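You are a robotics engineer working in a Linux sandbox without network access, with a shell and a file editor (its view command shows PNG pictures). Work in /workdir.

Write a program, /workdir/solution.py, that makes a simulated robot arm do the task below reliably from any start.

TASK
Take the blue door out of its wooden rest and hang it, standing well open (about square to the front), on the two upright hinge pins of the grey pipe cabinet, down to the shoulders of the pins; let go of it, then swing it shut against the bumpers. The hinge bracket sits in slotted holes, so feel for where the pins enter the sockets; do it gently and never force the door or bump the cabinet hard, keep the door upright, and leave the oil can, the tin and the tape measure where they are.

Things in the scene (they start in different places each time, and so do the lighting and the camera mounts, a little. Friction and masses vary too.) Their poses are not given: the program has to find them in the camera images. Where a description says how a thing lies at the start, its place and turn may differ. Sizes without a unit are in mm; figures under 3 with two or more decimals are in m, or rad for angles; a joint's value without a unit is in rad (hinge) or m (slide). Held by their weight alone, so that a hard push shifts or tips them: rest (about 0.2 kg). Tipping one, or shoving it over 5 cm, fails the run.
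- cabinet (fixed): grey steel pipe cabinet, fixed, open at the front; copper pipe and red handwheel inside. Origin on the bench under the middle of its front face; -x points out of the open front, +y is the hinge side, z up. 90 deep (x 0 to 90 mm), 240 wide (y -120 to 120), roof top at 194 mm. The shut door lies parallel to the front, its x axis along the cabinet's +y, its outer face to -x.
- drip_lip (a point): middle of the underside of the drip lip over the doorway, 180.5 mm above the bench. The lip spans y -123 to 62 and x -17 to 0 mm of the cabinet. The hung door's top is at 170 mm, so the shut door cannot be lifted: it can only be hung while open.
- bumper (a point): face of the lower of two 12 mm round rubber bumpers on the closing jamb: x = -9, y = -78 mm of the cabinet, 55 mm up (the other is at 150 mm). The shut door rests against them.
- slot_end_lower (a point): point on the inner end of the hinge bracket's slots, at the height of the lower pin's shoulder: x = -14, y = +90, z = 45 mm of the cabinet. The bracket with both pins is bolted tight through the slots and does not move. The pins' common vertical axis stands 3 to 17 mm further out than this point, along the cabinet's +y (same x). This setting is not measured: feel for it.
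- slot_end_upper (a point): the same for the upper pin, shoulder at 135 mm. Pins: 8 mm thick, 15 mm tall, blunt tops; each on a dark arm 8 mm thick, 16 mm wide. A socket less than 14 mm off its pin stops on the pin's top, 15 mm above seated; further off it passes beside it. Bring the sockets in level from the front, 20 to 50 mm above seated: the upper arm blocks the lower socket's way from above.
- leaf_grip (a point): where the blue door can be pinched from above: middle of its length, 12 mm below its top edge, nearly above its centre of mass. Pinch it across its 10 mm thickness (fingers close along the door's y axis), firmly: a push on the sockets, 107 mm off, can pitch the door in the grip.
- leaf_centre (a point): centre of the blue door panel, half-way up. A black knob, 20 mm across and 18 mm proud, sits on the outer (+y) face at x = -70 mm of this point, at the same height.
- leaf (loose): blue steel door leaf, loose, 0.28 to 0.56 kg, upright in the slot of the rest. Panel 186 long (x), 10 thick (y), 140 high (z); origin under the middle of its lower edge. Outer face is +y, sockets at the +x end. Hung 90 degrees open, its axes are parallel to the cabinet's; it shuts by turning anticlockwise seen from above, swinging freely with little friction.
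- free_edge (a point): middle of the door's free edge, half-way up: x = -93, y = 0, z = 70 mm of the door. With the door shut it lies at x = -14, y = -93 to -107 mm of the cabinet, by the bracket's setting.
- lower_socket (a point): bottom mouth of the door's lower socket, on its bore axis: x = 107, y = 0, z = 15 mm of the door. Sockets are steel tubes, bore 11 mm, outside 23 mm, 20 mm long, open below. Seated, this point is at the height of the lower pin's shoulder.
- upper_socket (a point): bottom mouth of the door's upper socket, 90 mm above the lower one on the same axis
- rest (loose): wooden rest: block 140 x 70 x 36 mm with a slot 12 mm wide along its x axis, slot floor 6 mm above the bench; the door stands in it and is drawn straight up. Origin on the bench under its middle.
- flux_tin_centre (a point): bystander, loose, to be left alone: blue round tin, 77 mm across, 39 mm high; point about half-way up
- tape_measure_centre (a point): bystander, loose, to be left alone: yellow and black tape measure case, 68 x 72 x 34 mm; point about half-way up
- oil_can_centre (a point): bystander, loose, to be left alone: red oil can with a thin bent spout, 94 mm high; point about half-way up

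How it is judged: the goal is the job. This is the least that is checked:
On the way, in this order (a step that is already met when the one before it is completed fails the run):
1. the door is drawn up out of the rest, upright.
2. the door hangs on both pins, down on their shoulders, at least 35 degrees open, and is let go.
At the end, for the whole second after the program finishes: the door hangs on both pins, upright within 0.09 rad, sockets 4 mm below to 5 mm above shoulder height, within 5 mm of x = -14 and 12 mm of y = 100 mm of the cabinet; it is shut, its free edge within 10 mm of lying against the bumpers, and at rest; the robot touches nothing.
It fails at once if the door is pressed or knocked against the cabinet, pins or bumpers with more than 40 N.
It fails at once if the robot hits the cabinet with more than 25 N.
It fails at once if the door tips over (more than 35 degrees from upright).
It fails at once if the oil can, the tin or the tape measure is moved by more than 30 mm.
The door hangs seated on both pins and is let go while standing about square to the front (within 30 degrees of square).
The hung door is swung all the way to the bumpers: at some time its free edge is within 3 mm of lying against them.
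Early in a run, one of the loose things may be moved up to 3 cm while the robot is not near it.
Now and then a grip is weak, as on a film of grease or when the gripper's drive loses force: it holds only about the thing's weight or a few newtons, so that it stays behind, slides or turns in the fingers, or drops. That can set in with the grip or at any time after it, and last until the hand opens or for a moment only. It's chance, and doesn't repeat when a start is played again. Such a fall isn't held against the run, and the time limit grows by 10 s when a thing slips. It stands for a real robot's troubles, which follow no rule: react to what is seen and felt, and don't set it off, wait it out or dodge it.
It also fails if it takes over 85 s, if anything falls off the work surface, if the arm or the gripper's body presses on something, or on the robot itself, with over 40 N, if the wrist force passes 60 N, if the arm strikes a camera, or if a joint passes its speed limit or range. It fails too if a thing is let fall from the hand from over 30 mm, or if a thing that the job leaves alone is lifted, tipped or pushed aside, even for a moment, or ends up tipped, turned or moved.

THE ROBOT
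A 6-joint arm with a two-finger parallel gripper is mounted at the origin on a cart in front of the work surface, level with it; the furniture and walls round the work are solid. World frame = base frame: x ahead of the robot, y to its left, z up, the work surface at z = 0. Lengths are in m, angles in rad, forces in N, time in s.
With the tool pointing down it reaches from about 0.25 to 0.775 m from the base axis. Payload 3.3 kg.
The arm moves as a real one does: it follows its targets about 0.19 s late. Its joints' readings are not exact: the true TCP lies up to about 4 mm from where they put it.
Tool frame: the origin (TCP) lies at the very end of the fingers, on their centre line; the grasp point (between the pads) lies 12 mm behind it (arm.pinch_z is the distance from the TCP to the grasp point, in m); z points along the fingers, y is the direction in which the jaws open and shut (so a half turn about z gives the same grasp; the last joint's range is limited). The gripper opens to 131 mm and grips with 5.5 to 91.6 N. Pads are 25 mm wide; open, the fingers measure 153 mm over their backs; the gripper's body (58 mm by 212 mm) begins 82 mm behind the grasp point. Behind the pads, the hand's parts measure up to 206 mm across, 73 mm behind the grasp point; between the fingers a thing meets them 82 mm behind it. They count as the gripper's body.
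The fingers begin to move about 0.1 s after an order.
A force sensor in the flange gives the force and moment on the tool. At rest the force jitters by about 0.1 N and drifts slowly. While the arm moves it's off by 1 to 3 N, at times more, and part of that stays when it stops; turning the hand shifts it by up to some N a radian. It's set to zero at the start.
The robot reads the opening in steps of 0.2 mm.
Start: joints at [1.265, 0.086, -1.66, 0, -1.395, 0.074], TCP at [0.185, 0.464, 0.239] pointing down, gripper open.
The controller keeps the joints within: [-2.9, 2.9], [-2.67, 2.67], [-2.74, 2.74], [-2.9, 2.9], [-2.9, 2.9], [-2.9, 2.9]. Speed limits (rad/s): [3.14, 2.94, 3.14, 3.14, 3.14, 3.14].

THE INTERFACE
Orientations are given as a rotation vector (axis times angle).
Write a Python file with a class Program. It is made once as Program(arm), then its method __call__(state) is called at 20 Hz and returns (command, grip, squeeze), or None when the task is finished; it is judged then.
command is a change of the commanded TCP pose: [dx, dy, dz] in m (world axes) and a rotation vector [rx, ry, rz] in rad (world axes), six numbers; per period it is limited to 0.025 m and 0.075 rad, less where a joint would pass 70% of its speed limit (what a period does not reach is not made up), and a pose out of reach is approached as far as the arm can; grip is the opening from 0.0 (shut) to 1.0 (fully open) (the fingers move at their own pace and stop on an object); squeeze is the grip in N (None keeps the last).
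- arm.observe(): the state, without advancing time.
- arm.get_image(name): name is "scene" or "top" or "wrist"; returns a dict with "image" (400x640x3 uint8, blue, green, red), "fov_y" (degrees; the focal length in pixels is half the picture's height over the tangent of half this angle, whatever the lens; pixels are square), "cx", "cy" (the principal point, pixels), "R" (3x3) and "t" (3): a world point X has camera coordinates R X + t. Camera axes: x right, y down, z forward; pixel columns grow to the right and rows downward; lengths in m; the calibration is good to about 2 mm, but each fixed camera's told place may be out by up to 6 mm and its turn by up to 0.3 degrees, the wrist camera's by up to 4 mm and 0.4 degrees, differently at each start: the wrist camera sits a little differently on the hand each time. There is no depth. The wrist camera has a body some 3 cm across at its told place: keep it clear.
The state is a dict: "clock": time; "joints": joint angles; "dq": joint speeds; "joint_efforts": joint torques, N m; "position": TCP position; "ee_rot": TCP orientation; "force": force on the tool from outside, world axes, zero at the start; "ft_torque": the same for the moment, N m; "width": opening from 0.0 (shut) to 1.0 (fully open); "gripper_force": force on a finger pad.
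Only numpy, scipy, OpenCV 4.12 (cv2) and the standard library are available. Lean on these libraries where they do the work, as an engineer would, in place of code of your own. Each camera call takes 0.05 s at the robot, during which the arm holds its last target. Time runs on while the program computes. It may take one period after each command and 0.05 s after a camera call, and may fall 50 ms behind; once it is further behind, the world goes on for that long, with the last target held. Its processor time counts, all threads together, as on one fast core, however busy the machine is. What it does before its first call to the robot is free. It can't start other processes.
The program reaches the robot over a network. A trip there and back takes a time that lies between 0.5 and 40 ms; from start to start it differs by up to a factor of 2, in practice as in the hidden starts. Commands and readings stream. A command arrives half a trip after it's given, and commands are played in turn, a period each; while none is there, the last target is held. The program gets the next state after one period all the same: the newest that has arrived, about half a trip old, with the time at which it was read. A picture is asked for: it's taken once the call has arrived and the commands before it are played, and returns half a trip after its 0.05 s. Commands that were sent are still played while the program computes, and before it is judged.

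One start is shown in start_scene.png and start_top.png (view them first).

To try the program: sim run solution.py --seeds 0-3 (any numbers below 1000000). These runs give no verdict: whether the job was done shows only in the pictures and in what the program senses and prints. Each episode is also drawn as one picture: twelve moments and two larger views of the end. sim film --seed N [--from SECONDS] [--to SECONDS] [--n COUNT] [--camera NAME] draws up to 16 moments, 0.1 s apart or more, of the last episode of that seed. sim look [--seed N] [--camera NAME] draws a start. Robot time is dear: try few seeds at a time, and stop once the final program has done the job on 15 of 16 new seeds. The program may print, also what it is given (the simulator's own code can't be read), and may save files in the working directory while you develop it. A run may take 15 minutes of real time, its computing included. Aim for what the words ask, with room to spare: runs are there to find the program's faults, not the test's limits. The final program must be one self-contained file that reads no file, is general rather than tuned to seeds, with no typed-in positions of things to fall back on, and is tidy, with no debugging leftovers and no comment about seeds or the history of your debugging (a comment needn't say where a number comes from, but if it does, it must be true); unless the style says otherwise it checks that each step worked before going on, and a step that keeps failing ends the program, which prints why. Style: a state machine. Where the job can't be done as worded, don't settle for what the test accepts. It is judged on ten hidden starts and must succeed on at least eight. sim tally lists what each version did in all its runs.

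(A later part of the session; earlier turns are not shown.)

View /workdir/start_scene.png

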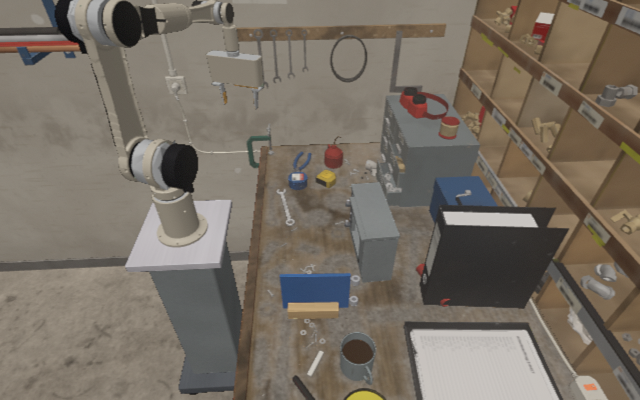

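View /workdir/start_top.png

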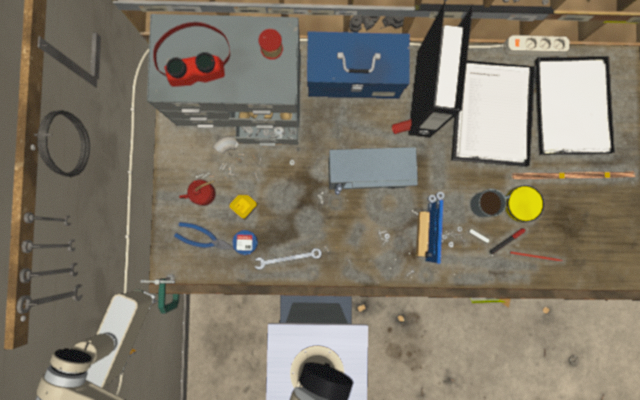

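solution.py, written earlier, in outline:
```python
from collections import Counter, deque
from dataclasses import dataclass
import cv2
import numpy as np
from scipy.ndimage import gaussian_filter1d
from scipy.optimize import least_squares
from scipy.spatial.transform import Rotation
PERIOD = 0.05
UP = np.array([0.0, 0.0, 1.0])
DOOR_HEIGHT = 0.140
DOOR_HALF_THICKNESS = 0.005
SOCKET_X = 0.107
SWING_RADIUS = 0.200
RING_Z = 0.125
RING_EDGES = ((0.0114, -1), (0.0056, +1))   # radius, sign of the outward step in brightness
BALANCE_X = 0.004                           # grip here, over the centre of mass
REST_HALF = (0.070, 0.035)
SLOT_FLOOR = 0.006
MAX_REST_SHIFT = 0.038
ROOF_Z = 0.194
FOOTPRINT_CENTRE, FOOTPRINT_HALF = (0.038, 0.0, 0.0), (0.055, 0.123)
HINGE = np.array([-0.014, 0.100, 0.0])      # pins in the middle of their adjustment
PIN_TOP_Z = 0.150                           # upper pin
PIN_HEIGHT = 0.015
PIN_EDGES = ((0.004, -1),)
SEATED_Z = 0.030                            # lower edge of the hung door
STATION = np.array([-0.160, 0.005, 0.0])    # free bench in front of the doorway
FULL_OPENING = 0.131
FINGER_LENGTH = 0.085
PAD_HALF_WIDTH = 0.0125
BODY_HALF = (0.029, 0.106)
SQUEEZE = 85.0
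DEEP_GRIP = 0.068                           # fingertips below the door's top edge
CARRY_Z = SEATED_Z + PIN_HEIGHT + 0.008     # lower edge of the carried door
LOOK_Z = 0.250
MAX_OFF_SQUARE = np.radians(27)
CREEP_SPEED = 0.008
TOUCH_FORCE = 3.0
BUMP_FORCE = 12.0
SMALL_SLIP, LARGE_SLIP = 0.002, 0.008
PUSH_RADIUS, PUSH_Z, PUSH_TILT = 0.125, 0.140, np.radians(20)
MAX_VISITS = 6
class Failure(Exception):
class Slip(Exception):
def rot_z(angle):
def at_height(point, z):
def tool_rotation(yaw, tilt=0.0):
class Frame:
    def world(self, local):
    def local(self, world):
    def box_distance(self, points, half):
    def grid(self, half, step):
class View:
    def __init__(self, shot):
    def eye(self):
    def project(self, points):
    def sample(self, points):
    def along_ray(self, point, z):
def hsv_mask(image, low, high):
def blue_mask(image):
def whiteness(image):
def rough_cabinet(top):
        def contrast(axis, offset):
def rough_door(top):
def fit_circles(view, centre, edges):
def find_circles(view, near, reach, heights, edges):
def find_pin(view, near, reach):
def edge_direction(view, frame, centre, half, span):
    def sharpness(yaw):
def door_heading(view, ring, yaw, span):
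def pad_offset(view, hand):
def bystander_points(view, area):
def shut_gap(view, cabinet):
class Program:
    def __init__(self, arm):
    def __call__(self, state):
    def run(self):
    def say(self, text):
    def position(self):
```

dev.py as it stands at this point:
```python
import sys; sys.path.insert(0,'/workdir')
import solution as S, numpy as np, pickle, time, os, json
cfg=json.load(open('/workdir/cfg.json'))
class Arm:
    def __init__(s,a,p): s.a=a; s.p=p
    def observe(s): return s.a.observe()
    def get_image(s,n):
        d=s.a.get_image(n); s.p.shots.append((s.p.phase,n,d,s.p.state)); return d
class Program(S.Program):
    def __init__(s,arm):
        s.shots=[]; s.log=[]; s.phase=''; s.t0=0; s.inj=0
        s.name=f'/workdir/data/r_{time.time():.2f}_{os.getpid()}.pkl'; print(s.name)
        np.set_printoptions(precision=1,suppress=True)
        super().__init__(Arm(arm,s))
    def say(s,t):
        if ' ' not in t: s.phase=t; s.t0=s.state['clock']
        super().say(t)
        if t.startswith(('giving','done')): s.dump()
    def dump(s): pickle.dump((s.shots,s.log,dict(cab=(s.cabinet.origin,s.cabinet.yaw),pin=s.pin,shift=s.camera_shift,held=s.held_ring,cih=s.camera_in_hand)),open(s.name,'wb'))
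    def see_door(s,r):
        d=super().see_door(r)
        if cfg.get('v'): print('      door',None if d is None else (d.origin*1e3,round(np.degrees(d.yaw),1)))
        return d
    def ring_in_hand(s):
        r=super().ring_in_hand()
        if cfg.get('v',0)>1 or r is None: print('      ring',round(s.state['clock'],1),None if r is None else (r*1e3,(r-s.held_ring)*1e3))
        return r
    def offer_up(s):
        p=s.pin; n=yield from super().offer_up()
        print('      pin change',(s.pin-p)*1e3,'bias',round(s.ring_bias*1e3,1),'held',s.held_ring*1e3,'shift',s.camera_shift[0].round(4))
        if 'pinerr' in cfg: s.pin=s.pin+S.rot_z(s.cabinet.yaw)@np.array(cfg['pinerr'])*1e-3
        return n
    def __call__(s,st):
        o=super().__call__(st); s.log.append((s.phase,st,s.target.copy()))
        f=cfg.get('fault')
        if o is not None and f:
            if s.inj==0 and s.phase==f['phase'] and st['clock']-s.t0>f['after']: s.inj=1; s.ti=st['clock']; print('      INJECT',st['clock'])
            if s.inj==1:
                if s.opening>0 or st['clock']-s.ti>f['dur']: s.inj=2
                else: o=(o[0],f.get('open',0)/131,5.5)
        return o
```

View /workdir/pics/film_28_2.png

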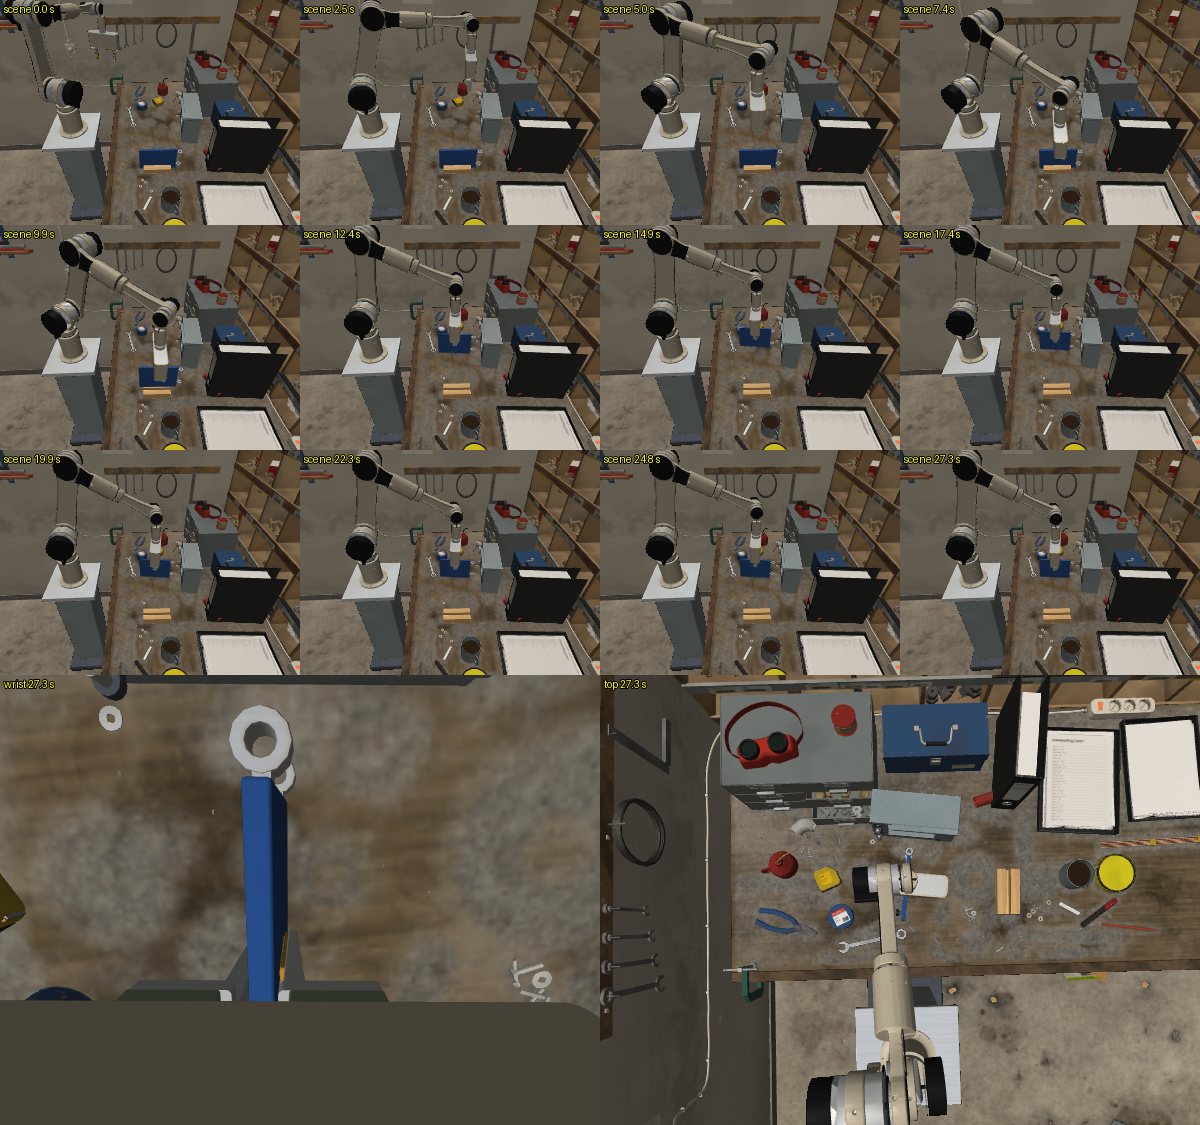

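```bash
cd /workdir; python3 - <<'E'
s=open('dev.py').read()
s=s.replace("s.p.shots.append((s.p.phase,n,d,s.p.state)); return d","s.p.put(('shot',s.p.phase,n,d,s.p.state)); return d")
s=s.replace("        super().__init__(Arm","        s.f=open(s.name,'wb')\n        super().__init__(Arm")
s=s.replace("        if t.startswith(('giving','done')): s.dump()\n","        s.dump()\n    def put(s,o): pickle.dump(o,s.f); s.f.flush()\n")
s=s.replace("def dump(s): pickle.dump((s.shots,s.log,dict(cab=(s.cabinet.origin,s.cabinet.yaw),","def dump(s): s.put(('info',dict(cab=s.cabinet and (s.cabinet.origin,s.cabinet.yaw),").replace(")),open(s.name,'wb'))",")))")
s=s.replace("s.log.append((s.phase,st,s.target.copy()))","s.put(('st',s.phase,st,s.target.copy()))")
open('dev.py','w').write(s)
E
cat > rd.py <<'E'
import pickle,glob,sys,numpy as np
def load(k):
    f=sorted(glob.glob('/workdir/data/r_*'))[k] if isinstance(k,int) else glob.glob(f'/workdir/data/r_*{k}*')[-1]
    h=open(f,'rb');o=[]
    while 1:
        try:o.append(pickle.load(h))
        except Exception:break
    return [x[1:] for x in o if x[0]=='shot'],[x[1:] for x in o if x[0]=='st'],[x[1] for x in o if x[0]=='info'][-1]
if __name__=='__main__':
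    np.set_printoptions(precision=1,suppress=True,linewidth=200,sign=' ',floatmode='fixed')
    k=sys.argv[1];S,L,I=load(int(k) if k[0]=='-' else k)
    for ph,st,t in L[::int(sys.argv[4]) if len(sys.argv)>4 else 1]:
        if float(sys.argv[2])<=st['clock']<=float(sys.argv[3]):
            print(f"{st['clock']:.2f} {ph[:8]:8}",st['position']*1e3,(st['position']-t)*1e3,'F',st['force'],'T',st['ft_torque']*10,f"w {st['width']*131:.1f} {st['gripper_force']:.0f}")
E
echo '{"v":1}' > cfg.json; sim run dev.py --seeds 2; python3 rd.py -1 7 11 2; python3 rd.py -1 18.5 28
```

```text
seed 2: ran (26.05 s, 0.16 s of it while the program computed)
  peaks (forces smoothed over 0.04 s; joint_speed as a share of its limit): {'wrist_N': 19.41, 'joint_speed': 0.29}
  printed:
    /workdir/data/r_1799222691.80_1471.pkl
      0.0 s  survey
      0.0 s  locate_hinge
      2.8 s  locate_door
          door (array([ 497.9, -320.8,   -2.3]), np.float64(-2.8))
      5.8 s  grip
          door (array([ 498.4, -321.1,   -1.3]), np.float64(-2.2))
      8.5 s  lift
     10.1 s  carry
     13.4 s  the door is askew in the fingers
     13.4 s  put_down
     20.6 s  grip
          door (array([506.5,  -6.5,  -5.8]), np.float64(-7.2))
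     22.3 s  lift
     23.9 s  carry
     24.6 s  choose_angle
     24.6 s  giving up: a bystander lies in the door's swing
seed 2 drawn, picture: /workdir/pics/film_29_2.png
1 run
7.03 grip     [ 503.2 -321.5  155.6] [ 0.8 -0.2 22.8] F [-1.6 -0.9  0.7] T [ 0.0 -0.1 -0.3] w 34.0 0
7.12 grip     [ 502.9 -321.3  146.6] [ 0.5 -0.0 26.7] F [-0.8 -0.9  1.0] T [ 0.1 -0.1 -0.3] w 34.0 0
7.22 grip     [ 502.6 -321.2  135.5] [  0.2   0.1  28.6] F [-1.9 -1.5  0.3] T [ 0.3 -0.1 -0.2] w 34.0 0
7.33 grip     [ 502.6 -321.0  123.2] [  0.2   0.3  28.7] F [-3.0 -0.9  0.0] T [ 0.1 -0.1 -0.4] w 34.0 0
7.42 grip     [ 502.5 -321.0  110.5] [  0.1   0.3  26.7] F [-2.3 -3.0 -0.4] T [ 0.3 -0.1 -0.2] w 34.0 0
7.53 grip     [ 502.4 -320.9   98.3] [  0.0   0.4  22.6] F [-0.9 -1.4  1.3] T [ 0.1 -0.1 -0.2] w 34.0 0
7.62 grip     [ 502.3 -320.9   87.6] [-0.0  0.4 16.3] F [-1.9 -1.9  0.1] T [ 0.1 -0.2 -0.3] w 34.0 0
7.72 grip     [ 502.3 -320.8   79.2] [-0.1  0.4  8.5] F [-2.0 -2.1 -1.7] T [ 0.3 -0.2 -0.2] w 34.0 0
7.83 grip     [ 502.2 -320.8   74.1] [-0.2  0.4  3.4] F [-2.6 -1.8 -0.0] T [ 0.2 -0.1 -0.3] w 34.0 0
7.92 grip     [ 502.4 -320.9   72.2] [ 0.0  0.3  1.6] F [-2.0 -1.8 -0.0] T [ 0.3 -0.2 -0.2] w 34.0 0
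8.03 grip     [ 502.8 -321.1   71.9] [ 0.4  0.2  1.2] F [-1.7 -1.9  0.6] T [ 0.2 -0.2 -0.2] w 34.0 0
8.12 grip     [ 502.8 -321.1   71.7] [ 0.4  0.1  1.1] F [-1.6 -1.4  0.9] T [ 0.3 -0.1 -0.4] w 34.0 0
8.22 grip     [ 502.7 -321.1   71.5] [ 0.3  0.2  0.9] F [-2.0 -1.7  0.4] T [ 0.2 -0.1 -0.2] w 34.0 0
8.32 grip     [ 502.6 -321.1   71.3] [ 0.2  0.2  0.7] F [-1.9 -1.4  0.3] T [ 0.3 -0.0 -0.2] w 19.6 0
8.43 grip     [ 502.7 -321.1   71.3] [ 0.3  0.2  0.6] F [-1.0 -1.4  2.4] T [-0.1 -1.0 -0.5] w 9.6 85
8.57 lift     [ 502.7 -321.1   71.3] [ 0.3  0.2 -0.7] F [-0.8 -1.7  2.1] T [-0.3 -1.3 -0.4] w 9.6 85
8.68 lift     [ 502.7 -321.1   71.3] [ 0.3  0.2 -4.2] F [-0.8 -1.7  2.3] T [-0.3 -1.4 -0.5] w 9.6 85
8.82 lift     [ 502.7 -321.1   71.3] [ 0.3  0.2 -9.4] F [-0.7 -1.9  2.3] T [-0.4 -1.3 -0.4] w 9.6 85
8.93 lift     [ 501.3 -320.4   71.5] [ -1.1   0.9 -15.7] F [-0.8 -2.1 -5.0] T [-1.5 -2.0 -0.1] w 9.6 85
9.08 lift     [ 499.9 -319.6   77.7] [ -2.4   1.7 -16.7] F [-1.8 -1.5 -6.0] T [ 0.2 -0.0 -0.1] w 9.6 85
9.18 lift     [ 501.3 -320.3   84.6] [ -1.1   0.9 -17.3] F [-1.3 -1.6 -6.4] T [ 0.2 -0.1 -0.3] w 9.6 85
9.33 lift     [ 502.5 -321.0   95.1] [  0.1   0.3 -14.0] F [-1.2 -1.6 -4.9] T [ 0.1 -0.1 -0.2] w 9.6 85
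9.43 lift     [ 502.4 -320.9  100.9] [ -0.0   0.4 -14.7] F [-1.1 -0.9 -4.7] T [ 0.3  0.2 -0.2] w 9.6 85
9.58 lift     [ 502.7 -321.1  109.9] [  0.3   0.2 -11.0] F [-1.5 -1.5 -5.5] T [ 0.0 -0.1 -0.4] w 9.6 85
9.68 lift     [ 502.6 -321.0  114.8] [ 0.2  0.2 -9.6] F [-1.2 -1.6 -5.6] T [ 0.3  0.3 -0.2] w 9.6 85
9.84 lift     [ 502.7 -321.1  121.4] [ 0.3  0.2 -4.3] F [-2.0 -1.5 -5.3] T [ 0.1 -0.0 -0.3] w 9.6 85
9.94 lift     [ 502.6 -321.1  123.8] [ 0.2  0.2 -1.8] F [-2.2 -2.0 -6.0] T [ 0.6  0.1 -0.4] w 9.6 85
10.04 lift     [ 502.6 -321.0  125.1] [ 0.2  0.2 -0.5] F [-2.1 -1.2 -4.9] T [ 0.3  0.1 -0.4] w 9.6 85
10.19 carry    [ 502.5 -321.0  125.7] [ 8.6 -0.8  0.1] F [-1.8 -1.8 -5.8] T [ 0.3  0.1 -0.2] w 9.6 85
10.29 carry    [ 502.4 -321.3  126.9] [24.2 -3.1  1.3] F [ 0.2 -2.3 -5.6] T [-0.0 -1.9 -0.4] w 9.6 85
10.45 carry    [ 490.4 -319.4  127.6] [20.8 -2.3  2.0] F [-1.4 -1.2 -5.1] T [ 0.3 -0.1 -0.2] w 9.6 85
10.55 carry    [ 480.7 -318.1  126.9] [10.7 -3.3  1.3] F [-1.7 -1.4 -5.5] T [ 0.2  0.5 -0.3] w 9.6 85
10.65 carry    [ 473.3 -316.6  127.0] [ 2.5 -8.3  1.4] F [-1.8 -1.0 -5.5] T [-0.1  1.6 -0.2] w 9.6 85
10.80 carry    [ 470.2 -314.8  126.9] [ -1.8 -16.6   1.2] F [-2.1 -2.7 -4.4] T [-1.0  0.8 -0.2] w 9.6 85
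10.90 carry    [ 470.2 -310.4  126.2] [ -3.7 -25.6   0.5] F [-1.6 -3.3 -3.9] T [-0.9  0.6 -0.3] w 9.6 85
18.51 put_down [510.0  -6.9  77.2] [ 0.1  0.2  1.6] F [-1.9 -0.6 -5.1] T [ 0.0  0.2 -0.3] w 9.6 85
18.56 put_down [510.0  -6.9  76.7] [ 0.0  0.2  1.1] F [-2.3 -0.8 -5.1] T [-0.0  0.2 -0.3] w 9.6 85
18.61 put_down [509.9  -6.9  76.4] [ 0.0  0.2  0.8] F [-2.5 -1.0 -5.1] T [ 0.1  0.2 -0.3] w 9.6 85
18.66 put_down [509.9  -6.9  76.2] [ 0.0  0.2  1.3] F [-2.2 -1.1 -4.8] T [ 0.2  0.2 -0.3] w 9.6 85
18.81 put_down [510.1  -6.9  76.2] [ 0.1  0.2  2.0] F [-2.2 -1.1 -4.7] T [ 0.1 -0.0 -0.2] w 9.6 85
18.86 put_down [510.1  -6.9  76.2] [ 0.2  0.2  2.7] F [-2.1 -0.8 -4.7] T [ 0.3  0.3 -0.4] w 9.6 85
18.91 put_down [510.3  -6.9  76.0] [ 0.4  0.2  3.3] F [-1.9 -0.9 -4.8] T [ 0.0 -0.2 -0.2] w 9.6 85
18.96 put_down [510.3  -6.9  75.6] [ 0.4  0.2  3.5] F [-2.1 -0.3 -4.6] T [ 0.3 -0.0 -0.3] w 9.6 85
19.01 put_down [510.2  -6.9  74.9] [ 0.3  0.2  3.6] F [-2.6 -0.8 -5.2] T [ 0.1  0.1 -0.4] w 9.6 85
19.06 put_down [510.0  -6.9  74.2] [ 0.1  0.2  3.6] F [-2.7 -1.2 -4.9] T [ 0.2  0.1 -0.4] w 9.6 85
19.11 put_down [510.0  -6.9  73.5] [ 0.1  0.2  3.6] F [-2.2 -1.1 -4.7] T [ 0.2  0.1 -0.4] w 9.6 85
19.16 put_down [509.9  -6.9  72.7] [ 0.0  0.2  3.6] F [-2.6 -0.6 -4.6] T [ 0.0  0.2 -0.3] w 9.6 85
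19.21 put_down [510.0  -6.9  72.0] [ 0.0  0.2  3.6] F [-2.3 -0.8 -4.6] T [ 0.2  0.2 -0.2] w 9.6 85
19.26 put_down [510.0  -6.9  71.3] [ 0.1  0.2  3.6] F [-2.3 -1.3 -4.5] T [ 0.1  0.2 -0.3] w 9.6 85
19.31 put_down [510.0  -6.9  70.7] [ 0.1  0.2  3.6] F [-1.8 -1.1 -4.5] T [ 0.1  0.1 -0.2] w 9.6 85
19.36 put_down [510.0  -6.9  70.0] [ 0.1  0.2  3.6] F [-1.8 -1.1 -5.1] T [ 0.2  0.2 -0.2] w 9.6 85
19.41 put_down [510.0  -6.9  69.3] [ 0.1  0.2  3.6] F [-2.0 -1.4 -5.4] T [ 0.3  0.2 -0.3] w 9.6 85
19.46 put_down [510.0  -6.9  68.6] [ 0.1  0.2  2.9] F [-1.3 -1.0 -5.3] T [ 0.3  0.1 -0.1] w 9.6 85
19.51 put_down [510.0  -6.9  67.9] [ 0.1  0.2  2.2] F [-1.7 -1.3 -5.2] T [ 0.2  0.2 -0.2] w 9.6 85
19.56 put_down [510.0  -6.9  67.2] [ 0.1  0.2  1.6] F [-2.2 -1.1 -5.4] T [ 0.2  0.1 -0.4] w 9.6 85
19.61 put_down [509.9  -6.9  66.7] [ 0.0  0.2  1.1] F [-2.7 -1.4 -4.8] T [ 0.2  0.1 -0.5] w 9.6 85
19.66 put_down [509.9  -6.9  66.4] [-0.0  0.2  0.8] F [-2.4 -1.1 -4.8] T [-0.0  0.1 -0.4] w 9.6 85
19.71 put_down [509.9  -6.9  66.2] [-0.0  0.2  1.3] F [-2.6 -1.6 -4.7] T [ 0.1  0.3 -0.3] w 9.6 85
19.87 put_down [510.1  -6.9  66.2] [ 0.2  0.2  2.0] F [-2.6 -1.1 -4.8] T [ 0.1  0.2 -0.3] w 9.6 85
19.92 put_down [510.2  -6.9  66.2] [ 0.2  0.2  2.7] F [-2.6 -1.2 -4.9] T [ 0.0  0.2 -0.3] w 9.6 85
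19.97 put_down [510.3  -6.9  66.0] [ 0.4  0.2  3.2] F [-2.0 -0.9 -5.1] T [ 0.1 -0.0 -0.2] w 9.6 85
20.02 put_down [510.3  -6.9  65.6] [ 0.4  0.2  3.5] F [-2.3 -1.5 -4.7] T [ 0.3  0.1 -0.2] w 9.6 85
20.07 put_down [510.2  -6.9  65.0] [ 0.3  0.2  0.6] F [-3.0 -0.8  5.2] T [ 1.4  1.2 -0.3] w 9.6 85
20.12 put_down [510.2  -6.9  64.9] [ 0.3  0.2  0.6] F [-6.1 -1.0 19.3] T [ 1.9  8.1 -0.4] w 9.6 85
20.17 put_down [510.2  -6.9  64.9] [ 0.3  0.2  0.6] F [-6.2 -1.2 19.1] T [ 1.8  7.9 -0.4] w 9.6 85
20.22 put_down [510.2  -6.9  64.9] [ 0.3  0.2  0.6] F [-6.4 -1.0 19.2] T [ 1.8  7.7 -0.4] w 9.6 85
20.27 put_down [510.3  -6.9  64.8] [ 0.4  0.2  0.4] F [-1.5 -1.1  1.1] T [ 0.2 -1.1 -0.4] w 14.8 0
20.32 put_down [510.4  -6.9  64.7] [ 0.4  0.2  0.4] F [-1.9 -1.4  0.8] T [ 0.3 -0.7 -0.4] w 19.4 0
20.37 put_down [510.4  -6.9  64.7] [ 0.4  0.2  0.4] F [-2.5 -1.7  0.0] T [ 0.3 -0.3 -0.2] w 21.1 0
20.42 put_down [510.3  -6.9  64.7] [ 0.4  0.2  0.3] F [-2.4 -1.7 -0.1] T [ 0.3 -0.4 -0.2] w 21.6 0
20.47 put_down [510.3  -6.9  64.7] [ 0.4  0.2  0.3] F [-2.4 -1.6 -0.4] T [ 0.3 -0.2 -0.2] w 21.8 0
20.52 put_down [510.3  -6.9  64.7] [ 0.4  0.2  0.3] F [-2.4 -1.8 -0.3] T [ 0.2 -0.2 -0.3] w 22.0 0
20.57 grip     [510.3  -6.9  64.7] [ 0.4  0.2  0.3] F [-2.3 -1.8 -0.6] T [ 0.2  0.0 -0.3] w 22.0 0
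20.62 grip     [510.3  -6.9  64.7] [ 0.4  0.2  0.3] F [-2.3 -1.7 -0.4] T [ 0.3 -0.1 -0.3] w 22.0 0
20.67 grip     [510.3  -6.9  64.7] [ 0.4  0.2  0.3] F [-2.3 -1.8 -0.4] T [ 0.3 -0.1 -0.3] w 22.0 0
20.72 grip     [510.3  -6.9  64.7] [ 0.4  0.2  0.3] F [-2.3 -1.6 -0.3] T [ 0.3 -0.0 -0.4] w 22.0 0
20.77 grip     [510.3  -6.9  64.7] [ 0.4  0.2  0.3] F [-2.2 -1.7 -0.4] T [ 0.3 -0.2 -0.3] w 22.0 0
20.82 grip     [510.3  -6.9  64.7] [ 0.4  0.2  0.3] F [-2.4 -1.5 -0.3] T [ 0.3 -0.2 -0.3] w 22.0 0
20.87 grip     [510.3  -6.9  64.7] [ 0.4  0.2  0.3] F [-2.3 -1.9 -0.3] T [ 0.2 -0.1 -0.2] w 22.0 0
20.97 grip     [510.3  -6.9  64.7] [ 0.3  0.2  0.3] F [-2.3 -1.9 -0.2] T [ 0.3 -0.2 -0.2] w 22.0 0
21.02 grip     [510.3  -6.9  64.7] [ 0.2  0.1  0.3] F [-2.3 -1.6 -0.2] T [ 0.2 -0.2 -0.3] w 22.0 0
21.07 grip     [510.3  -6.9  64.7] [ 0.0  0.1  0.3] F [-2.4 -1.7 -0.2] T [ 0.2 -0.2 -0.3] w 22.0 0
21.12 grip     [510.3  -6.9  64.7] [-0.1  0.1  0.3] F [-2.4 -1.7 -0.2] T [ 0.2 -0.4 -0.3] w 22.0 0
21.17 grip     [510.3  -6.9  64.7] [-0.1  0.1  0.3] F [-2.3 -1.8 -0.2] T [ 0.4 -0.1 -0.2] w 22.0 0
21.22 grip     [510.3  -6.9  64.7] [-0.1  0.1 -0.2] F [-2.4 -1.3 -0.2] T [ 0.1 -0.1 -0.3] w 22.0 0
21.27 grip     [510.3  -6.9  64.7] [-0.1  0.1 -1.6] F [-2.4 -1.6 -0.3] T [ 0.0 -0.1 -0.3] w 22.0 0
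21.32 grip     [510.3  -6.9  64.7] [-0.1  0.1 -3.5] F [-2.3 -1.5 -0.2] T [ 0.1 -0.2 -0.4] w 22.0 0
21.37 grip     [510.3  -6.9  64.7] [-0.1  0.1 -5.3] F [-2.4 -1.5 -0.5] T [ 0.3 -0.3 -0.4] w 22.0 0
21.42 grip     [510.0  -6.9  64.7] [-0.5  0.1 -6.7] F [-1.6 -1.0 -0.5] T [ 0.2 -0.5 -0.3] w 22.0 0
21.47 grip     [508.9  -6.9  64.7] [-1.5  0.0 -7.3] F [-2.6 -1.6  0.1] T [ 0.2 -0.1 -0.3] w 22.0 0
21.52 grip     [508.0  -7.0  64.9] [-2.4 -0.0 -7.1] F [-2.0 -1.4 -0.4] T [ 0.1  0.1 -0.2] w 22.0 0
21.57 grip     [507.8  -7.0  65.7] [-2.6 -0.1 -6.3] F [-2.4 -1.8 -0.6] T [ 0.2  0.0 -0.3] w 22.0 0
21.62 grip     [508.3  -7.0  67.0] [-2.2 -0.0 -5.0] F [-2.4 -1.5 -0.4] T [ 0.1 -0.1 -0.4] w 22.0 0
21.67 grip     [508.9  -6.9  68.5] [-1.5  0.0 -3.5] F [-2.5 -1.2  0.8] T [ 0.3 -0.1 -0.2] w 22.0 0
21.72 grip     [509.6  -6.9  69.7] [-0.9  0.0 -2.3] F [-2.9 -1.8  0.8] T [ 0.1 -0.4 -0.2] w 22.0 0
21.77 grip     [509.9  -6.9  70.6] [-0.5  0.1 -1.4] F [-2.3 -1.6  0.1] T [ 0.2 -0.2 -0.5] w 22.0 0
21.82 grip     [510.1  -6.9  71.2] [-0.3  0.1 -0.8] F [-1.6 -1.8 -0.4] T [ 0.3 -0.3 -0.1] w 22.0 0
21.87 grip     [510.2  -6.9  71.6] [-0.2  0.1 -0.4] F [-1.8 -2.3 -0.5] T [ 0.3 -0.2 -0.2] w 22.0 0
21.92 grip     [510.3  -6.9  71.8] [-0.2  0.1 -0.2] F [-1.6 -2.3 -0.4] T [ 0.2 -0.1 -0.1] w 22.0 0
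21.97 grip     [510.3  -6.9  71.9] [-0.2  0.1 -0.1] F [-2.1 -2.4 -0.3] T [ 0.2 -0.3 -0.2] w 22.0 0
22.02 grip     [510.3  -6.8  72.0] [-0.1  0.1  0.0] F [-1.6 -2.7 -0.5] T [ 0.4 -0.1  0.0] w 22.0 0
22.07 grip     [510.4  -6.7  72.1] [-0.1  0.2  0.1] F [-1.5 -2.5 -0.5] T [ 0.4 -0.4 -0.2] w 17.0 0
22.12 grip     [510.4  -6.7  72.2] [-0.0  0.3  0.2] F [-1.1 -1.5 -2.6] T [ 1.3 -0.6  0.6] w 9.6 85
22.17 grip     [510.4  -6.6  72.2] [-0.1  0.3  0.2] F [-1.6 -2.1 -2.4] T [-0.1 -0.4  0.0] w 9.6 85
22.22 grip     [510.4  -6.6  72.2] [-0.0  0.3  0.2] F [-1.4 -2.0 -2.3] T [-0.4 -0.6  0.1] w 9.6 85
22.27 lift     [510.4  -6.6  72.2] [-0.1  0.3 -0.2] F [-1.5 -2.0 -2.4] T [-0.3 -0.4  0.0] w 9.6 85
22.38 lift     [510.4  -6.6  72.2] [-0.0  0.3 -1.1] F [-1.6 -2.2 -2.4] T [-0.5 -0.5 -0.1] w 9.6 85
22.43 lift     [510.4  -6.6  72.2] [-0.0  0.3 -2.5] F [-1.6 -2.1 -2.6] T [-0.4 -0.6 -0.1] w 9.6 85
22.48 lift     [510.3  -6.6  72.2] [-0.2  0.3 -4.4] F [-1.8 -1.9 -5.3] T [ 0.3  0.1 -0.1] w 9.6 85
22.57 lift     [509.8  -6.7  73.0] [-0.7  0.3 -6.0] F [-1.9 -2.6 -5.7] T [ 0.4  0.3 -0.3] w 9.6 85
22.62 lift     [509.9  -6.7  73.9] [-0.6  0.3 -7.8] F [-2.1 -2.2 -5.4] T [ 0.4 -0.1 -0.2] w 9.6 85
22.68 lift     [510.0  -6.7  75.1] [-0.4  0.3 -9.7] F [-2.1 -2.0 -6.0] T [ 0.3  0.0 -0.3] w 9.6 85
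22.73 lift     [510.1  -6.6  76.7] [ -0.3   0.3 -11.3] F [-2.2 -1.4 -5.1] T [ 0.4  0.1 -0.3] w 9.6 85
22.82 lift     [510.4  -6.6  81.0] [ -0.1   0.3 -10.4] F [-1.9 -1.1 -5.2] T [ 0.2  0.1 -0.4] w 9.6 85
22.88 lift     [510.7  -6.6  83.1] [  0.2   0.3 -11.8] F [-2.0 -0.9 -5.4] T [ 0.3 -0.2 -0.1] w 9.6 85
22.93 lift     [510.7  -6.6  85.3] [  0.2   0.4 -13.3] F [-2.1 -1.6 -5.4] T [ 0.3  0.0 -0.5] w 9.6 85
22.98 lift     [510.5  -6.6  87.8] [  0.1   0.3 -14.4] F [-2.8 -1.6 -6.0] T [ 0.1  0.2 -0.3] w 9.6 85
23.08 lift     [510.6  -6.6  94.1] [  0.2   0.3 -11.7] F [-2.2 -1.2 -5.2] T [ 0.1  0.2 -0.3] w 9.6 85
23.13 lift     [510.9  -6.6  96.7] [  0.4   0.4 -12.5] F [-2.6 -2.1 -4.1] T [ 0.3 -0.2 -0.3] w 9.6 85
23.18 lift     [510.8  -6.6  99.1] [  0.4   0.3 -13.3] F [-1.3 -1.4 -5.2] T [ 0.3 -0.1 -0.3] w 9.6 85
23.23 lift     [510.6  -6.6 101.7] [  0.1   0.3 -13.7] F [-1.5 -1.1 -5.1] T [ 0.2  0.3 -0.3] w 9.6 85
23.33 lift     [510.6  -6.6 107.6] [  0.1   0.3 -10.6] F [-1.8 -1.0 -4.7] T [ 0.2  0.3 -0.3] w 9.6 85
23.38 lift     [510.8  -6.6 110.1] [  0.4   0.4 -10.4] F [-1.7 -0.6 -4.7] T [ 0.2 -0.1 -0.3] w 9.6 85
23.43 lift     [510.8  -6.6 112.5] [  0.4   0.4 -10.0] F [-1.8 -1.8 -5.1] T [ 0.4  0.0 -0.3] w 9.6 85
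23.48 lift     [510.7  -6.6 114.8] [ 0.2  0.3 -9.1] F [-2.0 -1.7 -5.0] T [ 0.3  0.2 -0.3] w 9.6 85
23.58 lift     [510.7  -6.6 119.2] [ 0.2  0.4 -5.6] F [-2.0 -1.6 -4.5] T [ 0.4  0.2 -0.4] w 9.6 85
23.63 lift     [510.8  -6.6 120.9] [ 0.3  0.4 -4.2] F [-2.0 -1.1 -5.1] T [ 0.1 -0.1 -0.3] w 9.6 85
23.68 lift     [510.8  -6.6 122.3] [ 0.3  0.4 -2.9] F [-1.8 -1.4 -4.8] T [ 0.2  0.1 -0.4] w 9.6 85
23.73 lift     [510.7  -6.6 123.4] [ 0.3  0.3 -1.8] F [-1.8 -1.6 -4.7] T [ 0.4  0.0 -0.1] w 9.6 85
23.78 lift     [510.7  -6.6 124.2] [ 0.2  0.4 -1.0] F [-2.7 -1.6 -4.2] T [ 0.4  0.1 -0.4] w 9.6 85
23.83 lift     [510.7  -6.6 124.8] [ 0.2  0.3 -0.4] F [-2.2 -1.8 -4.2] T [ 0.2  0.2 -0.2] w 9.6 85
23.88 carry    [510.6  -6.6 125.1] [ 0.2  0.3 -0.1] F [-2.0 -1.7 -4.1] T [ 0.0  0.1 -0.3] w 9.6 85
23.99 carry    [510.5  -6.6 125.3] [ 0.2  0.4  0.1] F [-2.1 -1.3 -4.6] T [ 0.1  0.2 -0.1] w 9.6 85
24.04 carry    [510.5  -6.6 125.3] [ 0.3  0.4  0.1] F [-2.2 -1.4 -4.6] T [ 0.2  0.2 -0.3] w 9.6 85
24.09 carry    [510.4  -6.5 125.3] [ 0.4  0.5  0.2] F [-2.0 -1.1 -4.3] T [ 0.1  0.3 -0.3] w 9.6 85
24.19 carry    [510.5  -6.5 125.5] [ 0.5  0.5  0.3] F [-1.6 -1.5 -4.3] T [ 0.0  0.3 -0.1] w 9.6 85
24.24 carry    [510.5  -6.5 125.6] [ 0.6  0.6  0.5] F [-1.6 -1.1 -4.3] T [ 0.1  0.0 -0.2] w 9.6 85
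24.29 carry    [510.5  -6.5 125.7] [ 0.6  0.6  0.6] F [-2.0 -1.3 -4.5] T [ 0.0  0.1 -0.3] w 9.6 85
24.34 carry    [510.6  -6.5 125.9] [ 0.7  0.6  0.7] F [-2.0 -1.7 -4.5] T [ 0.2  0.1 -0.2] w 9.6 85
24.39 carry    [510.6  -6.5 126.0] [ 0.7  0.6  0.8] F [-1.7 -1.7 -4.7] T [ 0.2  0.2 -0.3] w 9.6 85
24.44 carry    [510.6  -6.5 126.0] [ 0.7  0.6  0.9] F [-1.7 -1.7 -4.7] T [ 0.2  0.1 -0.2] w 9.6 85
24.49 carry    [510.6  -6.5 126.1] [ 0.7  0.6  0.9] F [-1.6 -1.7 -4.6] T [ 0.2  0.1 -0.2] w 9.6 85
24.54 carry    [510.7  -6.5 126.1] [ 0.7  0.6  0.9] F [-1.8 -1.6 -4.5] T [ 0.1  0.3 -0.1] w 9.6 85
24.59 choose_a [510.6  -6.5 126.1] [ 0.7  0.6  0.9] F [-1.7 -1.7 -4.5] T [ 0.2  0.1 -0.2] w 9.6 85
```

```bash
cd /workdir; cat > t3.py <<'E'
import solution as S,rd,numpy as np,cv2
np.set_printoptions(precision=2,suppress=True)
sh,L,I=rd.load(-1)
ims=[]
for k,(ph,n,d,st) in enumerate(sh):
    if n=='wrist' and ph in('locate_door','grip','choose_angle') or k in (12,18):
        v=S.View(d); v.t+=I['shift']
        H=S.Frame(st['position'],0).origin
        r=S.find_circles(v,v.along_ray(v.eye+v.R.T@[-.03,-.42,1],H[2]+.05 if H[2]<.13 else .13),.05,[H[2]+.05] if H[2]<.13 else [.13],S.RING_EDGES)
        if r is None: continue
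        o=S.fit_circles(v,r,S.RING_EDGES[:1]);i=S.fit_circles(v,r,S.RING_EDGES[1:])
        print(ph,H*1e3,'eye',v.eye[2].round(4),r*1e3,None if o is None else o*1e3,None if i is None else i*1e3)
        a=np.linspace(0,6.28,24); im=cv2.resize(v.image,None,fx=6,fy=6,interpolation=cv2.INTER_CUBIC)
        for R,_ in S.RING_EDGES:
            for p in v.project(r+R*np.c_[np.cos(a),np.sin(a),0*a]): cv2.circle(im,tuple(((p+.5)*6).astype(int)),2,(0,0,255),-1)
        u,w=(v.project(r)*6).astype(int); ims.append(im[w-200:w+200,u-200:u+200])
cv2.imwrite('pics/b.png',np.hstack(ims[:5]))
E
python3 t3.py
```

View /workdir/pics/b.png

```text
locate_door [ 488.67 -298.81  250.58] eye 0.4339 [ 604.82 -326.06  122.64] [ 605.17 -326.11  120.22] [ 601.75 -325.48  142.88]
grip [ 502.2  -321.05  164.22] eye 0.3476 [ 605.32 -325.25  123.67] [ 605.53 -325.15  121.93] [ 603.07 -326.39  139.23]
grip [ 502.67 -321.11   71.28] eye 0.2546 [ 605.72 -324.89  126.09] [ 606.27 -324.66  124.18] [ 604.27 -325.66  133.45]
carry [ 502.36 -321.27  126.91] eye 0.3104 [ 605.37 -325.    181.84] [ 605.88 -324.8   180.08] [ 603.92 -325.76  189.09]
carry [ 489.88 -165.01  126.26] eye 0.3096 [ 592.77 -173.29  180.52] [ 593.2  -173.17  179.03] [ 591.12 -174.12  188.57]
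grip [510.34  -6.87  64.72] eye 0.2481 [612.63 -19.87 119.18] [613.2  -19.74 117.29] [610.94 -20.62 127.25]
grip [510.41  -6.63  72.17] eye 0.2555 [612.78 -19.28 118.56] [613.27 -19.16 116.75] [610.94 -20.04 127.48]
choose_angle [510.64  -6.47 126.11] eye 0.3095 [612.95 -19.55 172.67] [613.38 -19.44 171.01] [611.09 -20.28 181.37]
```

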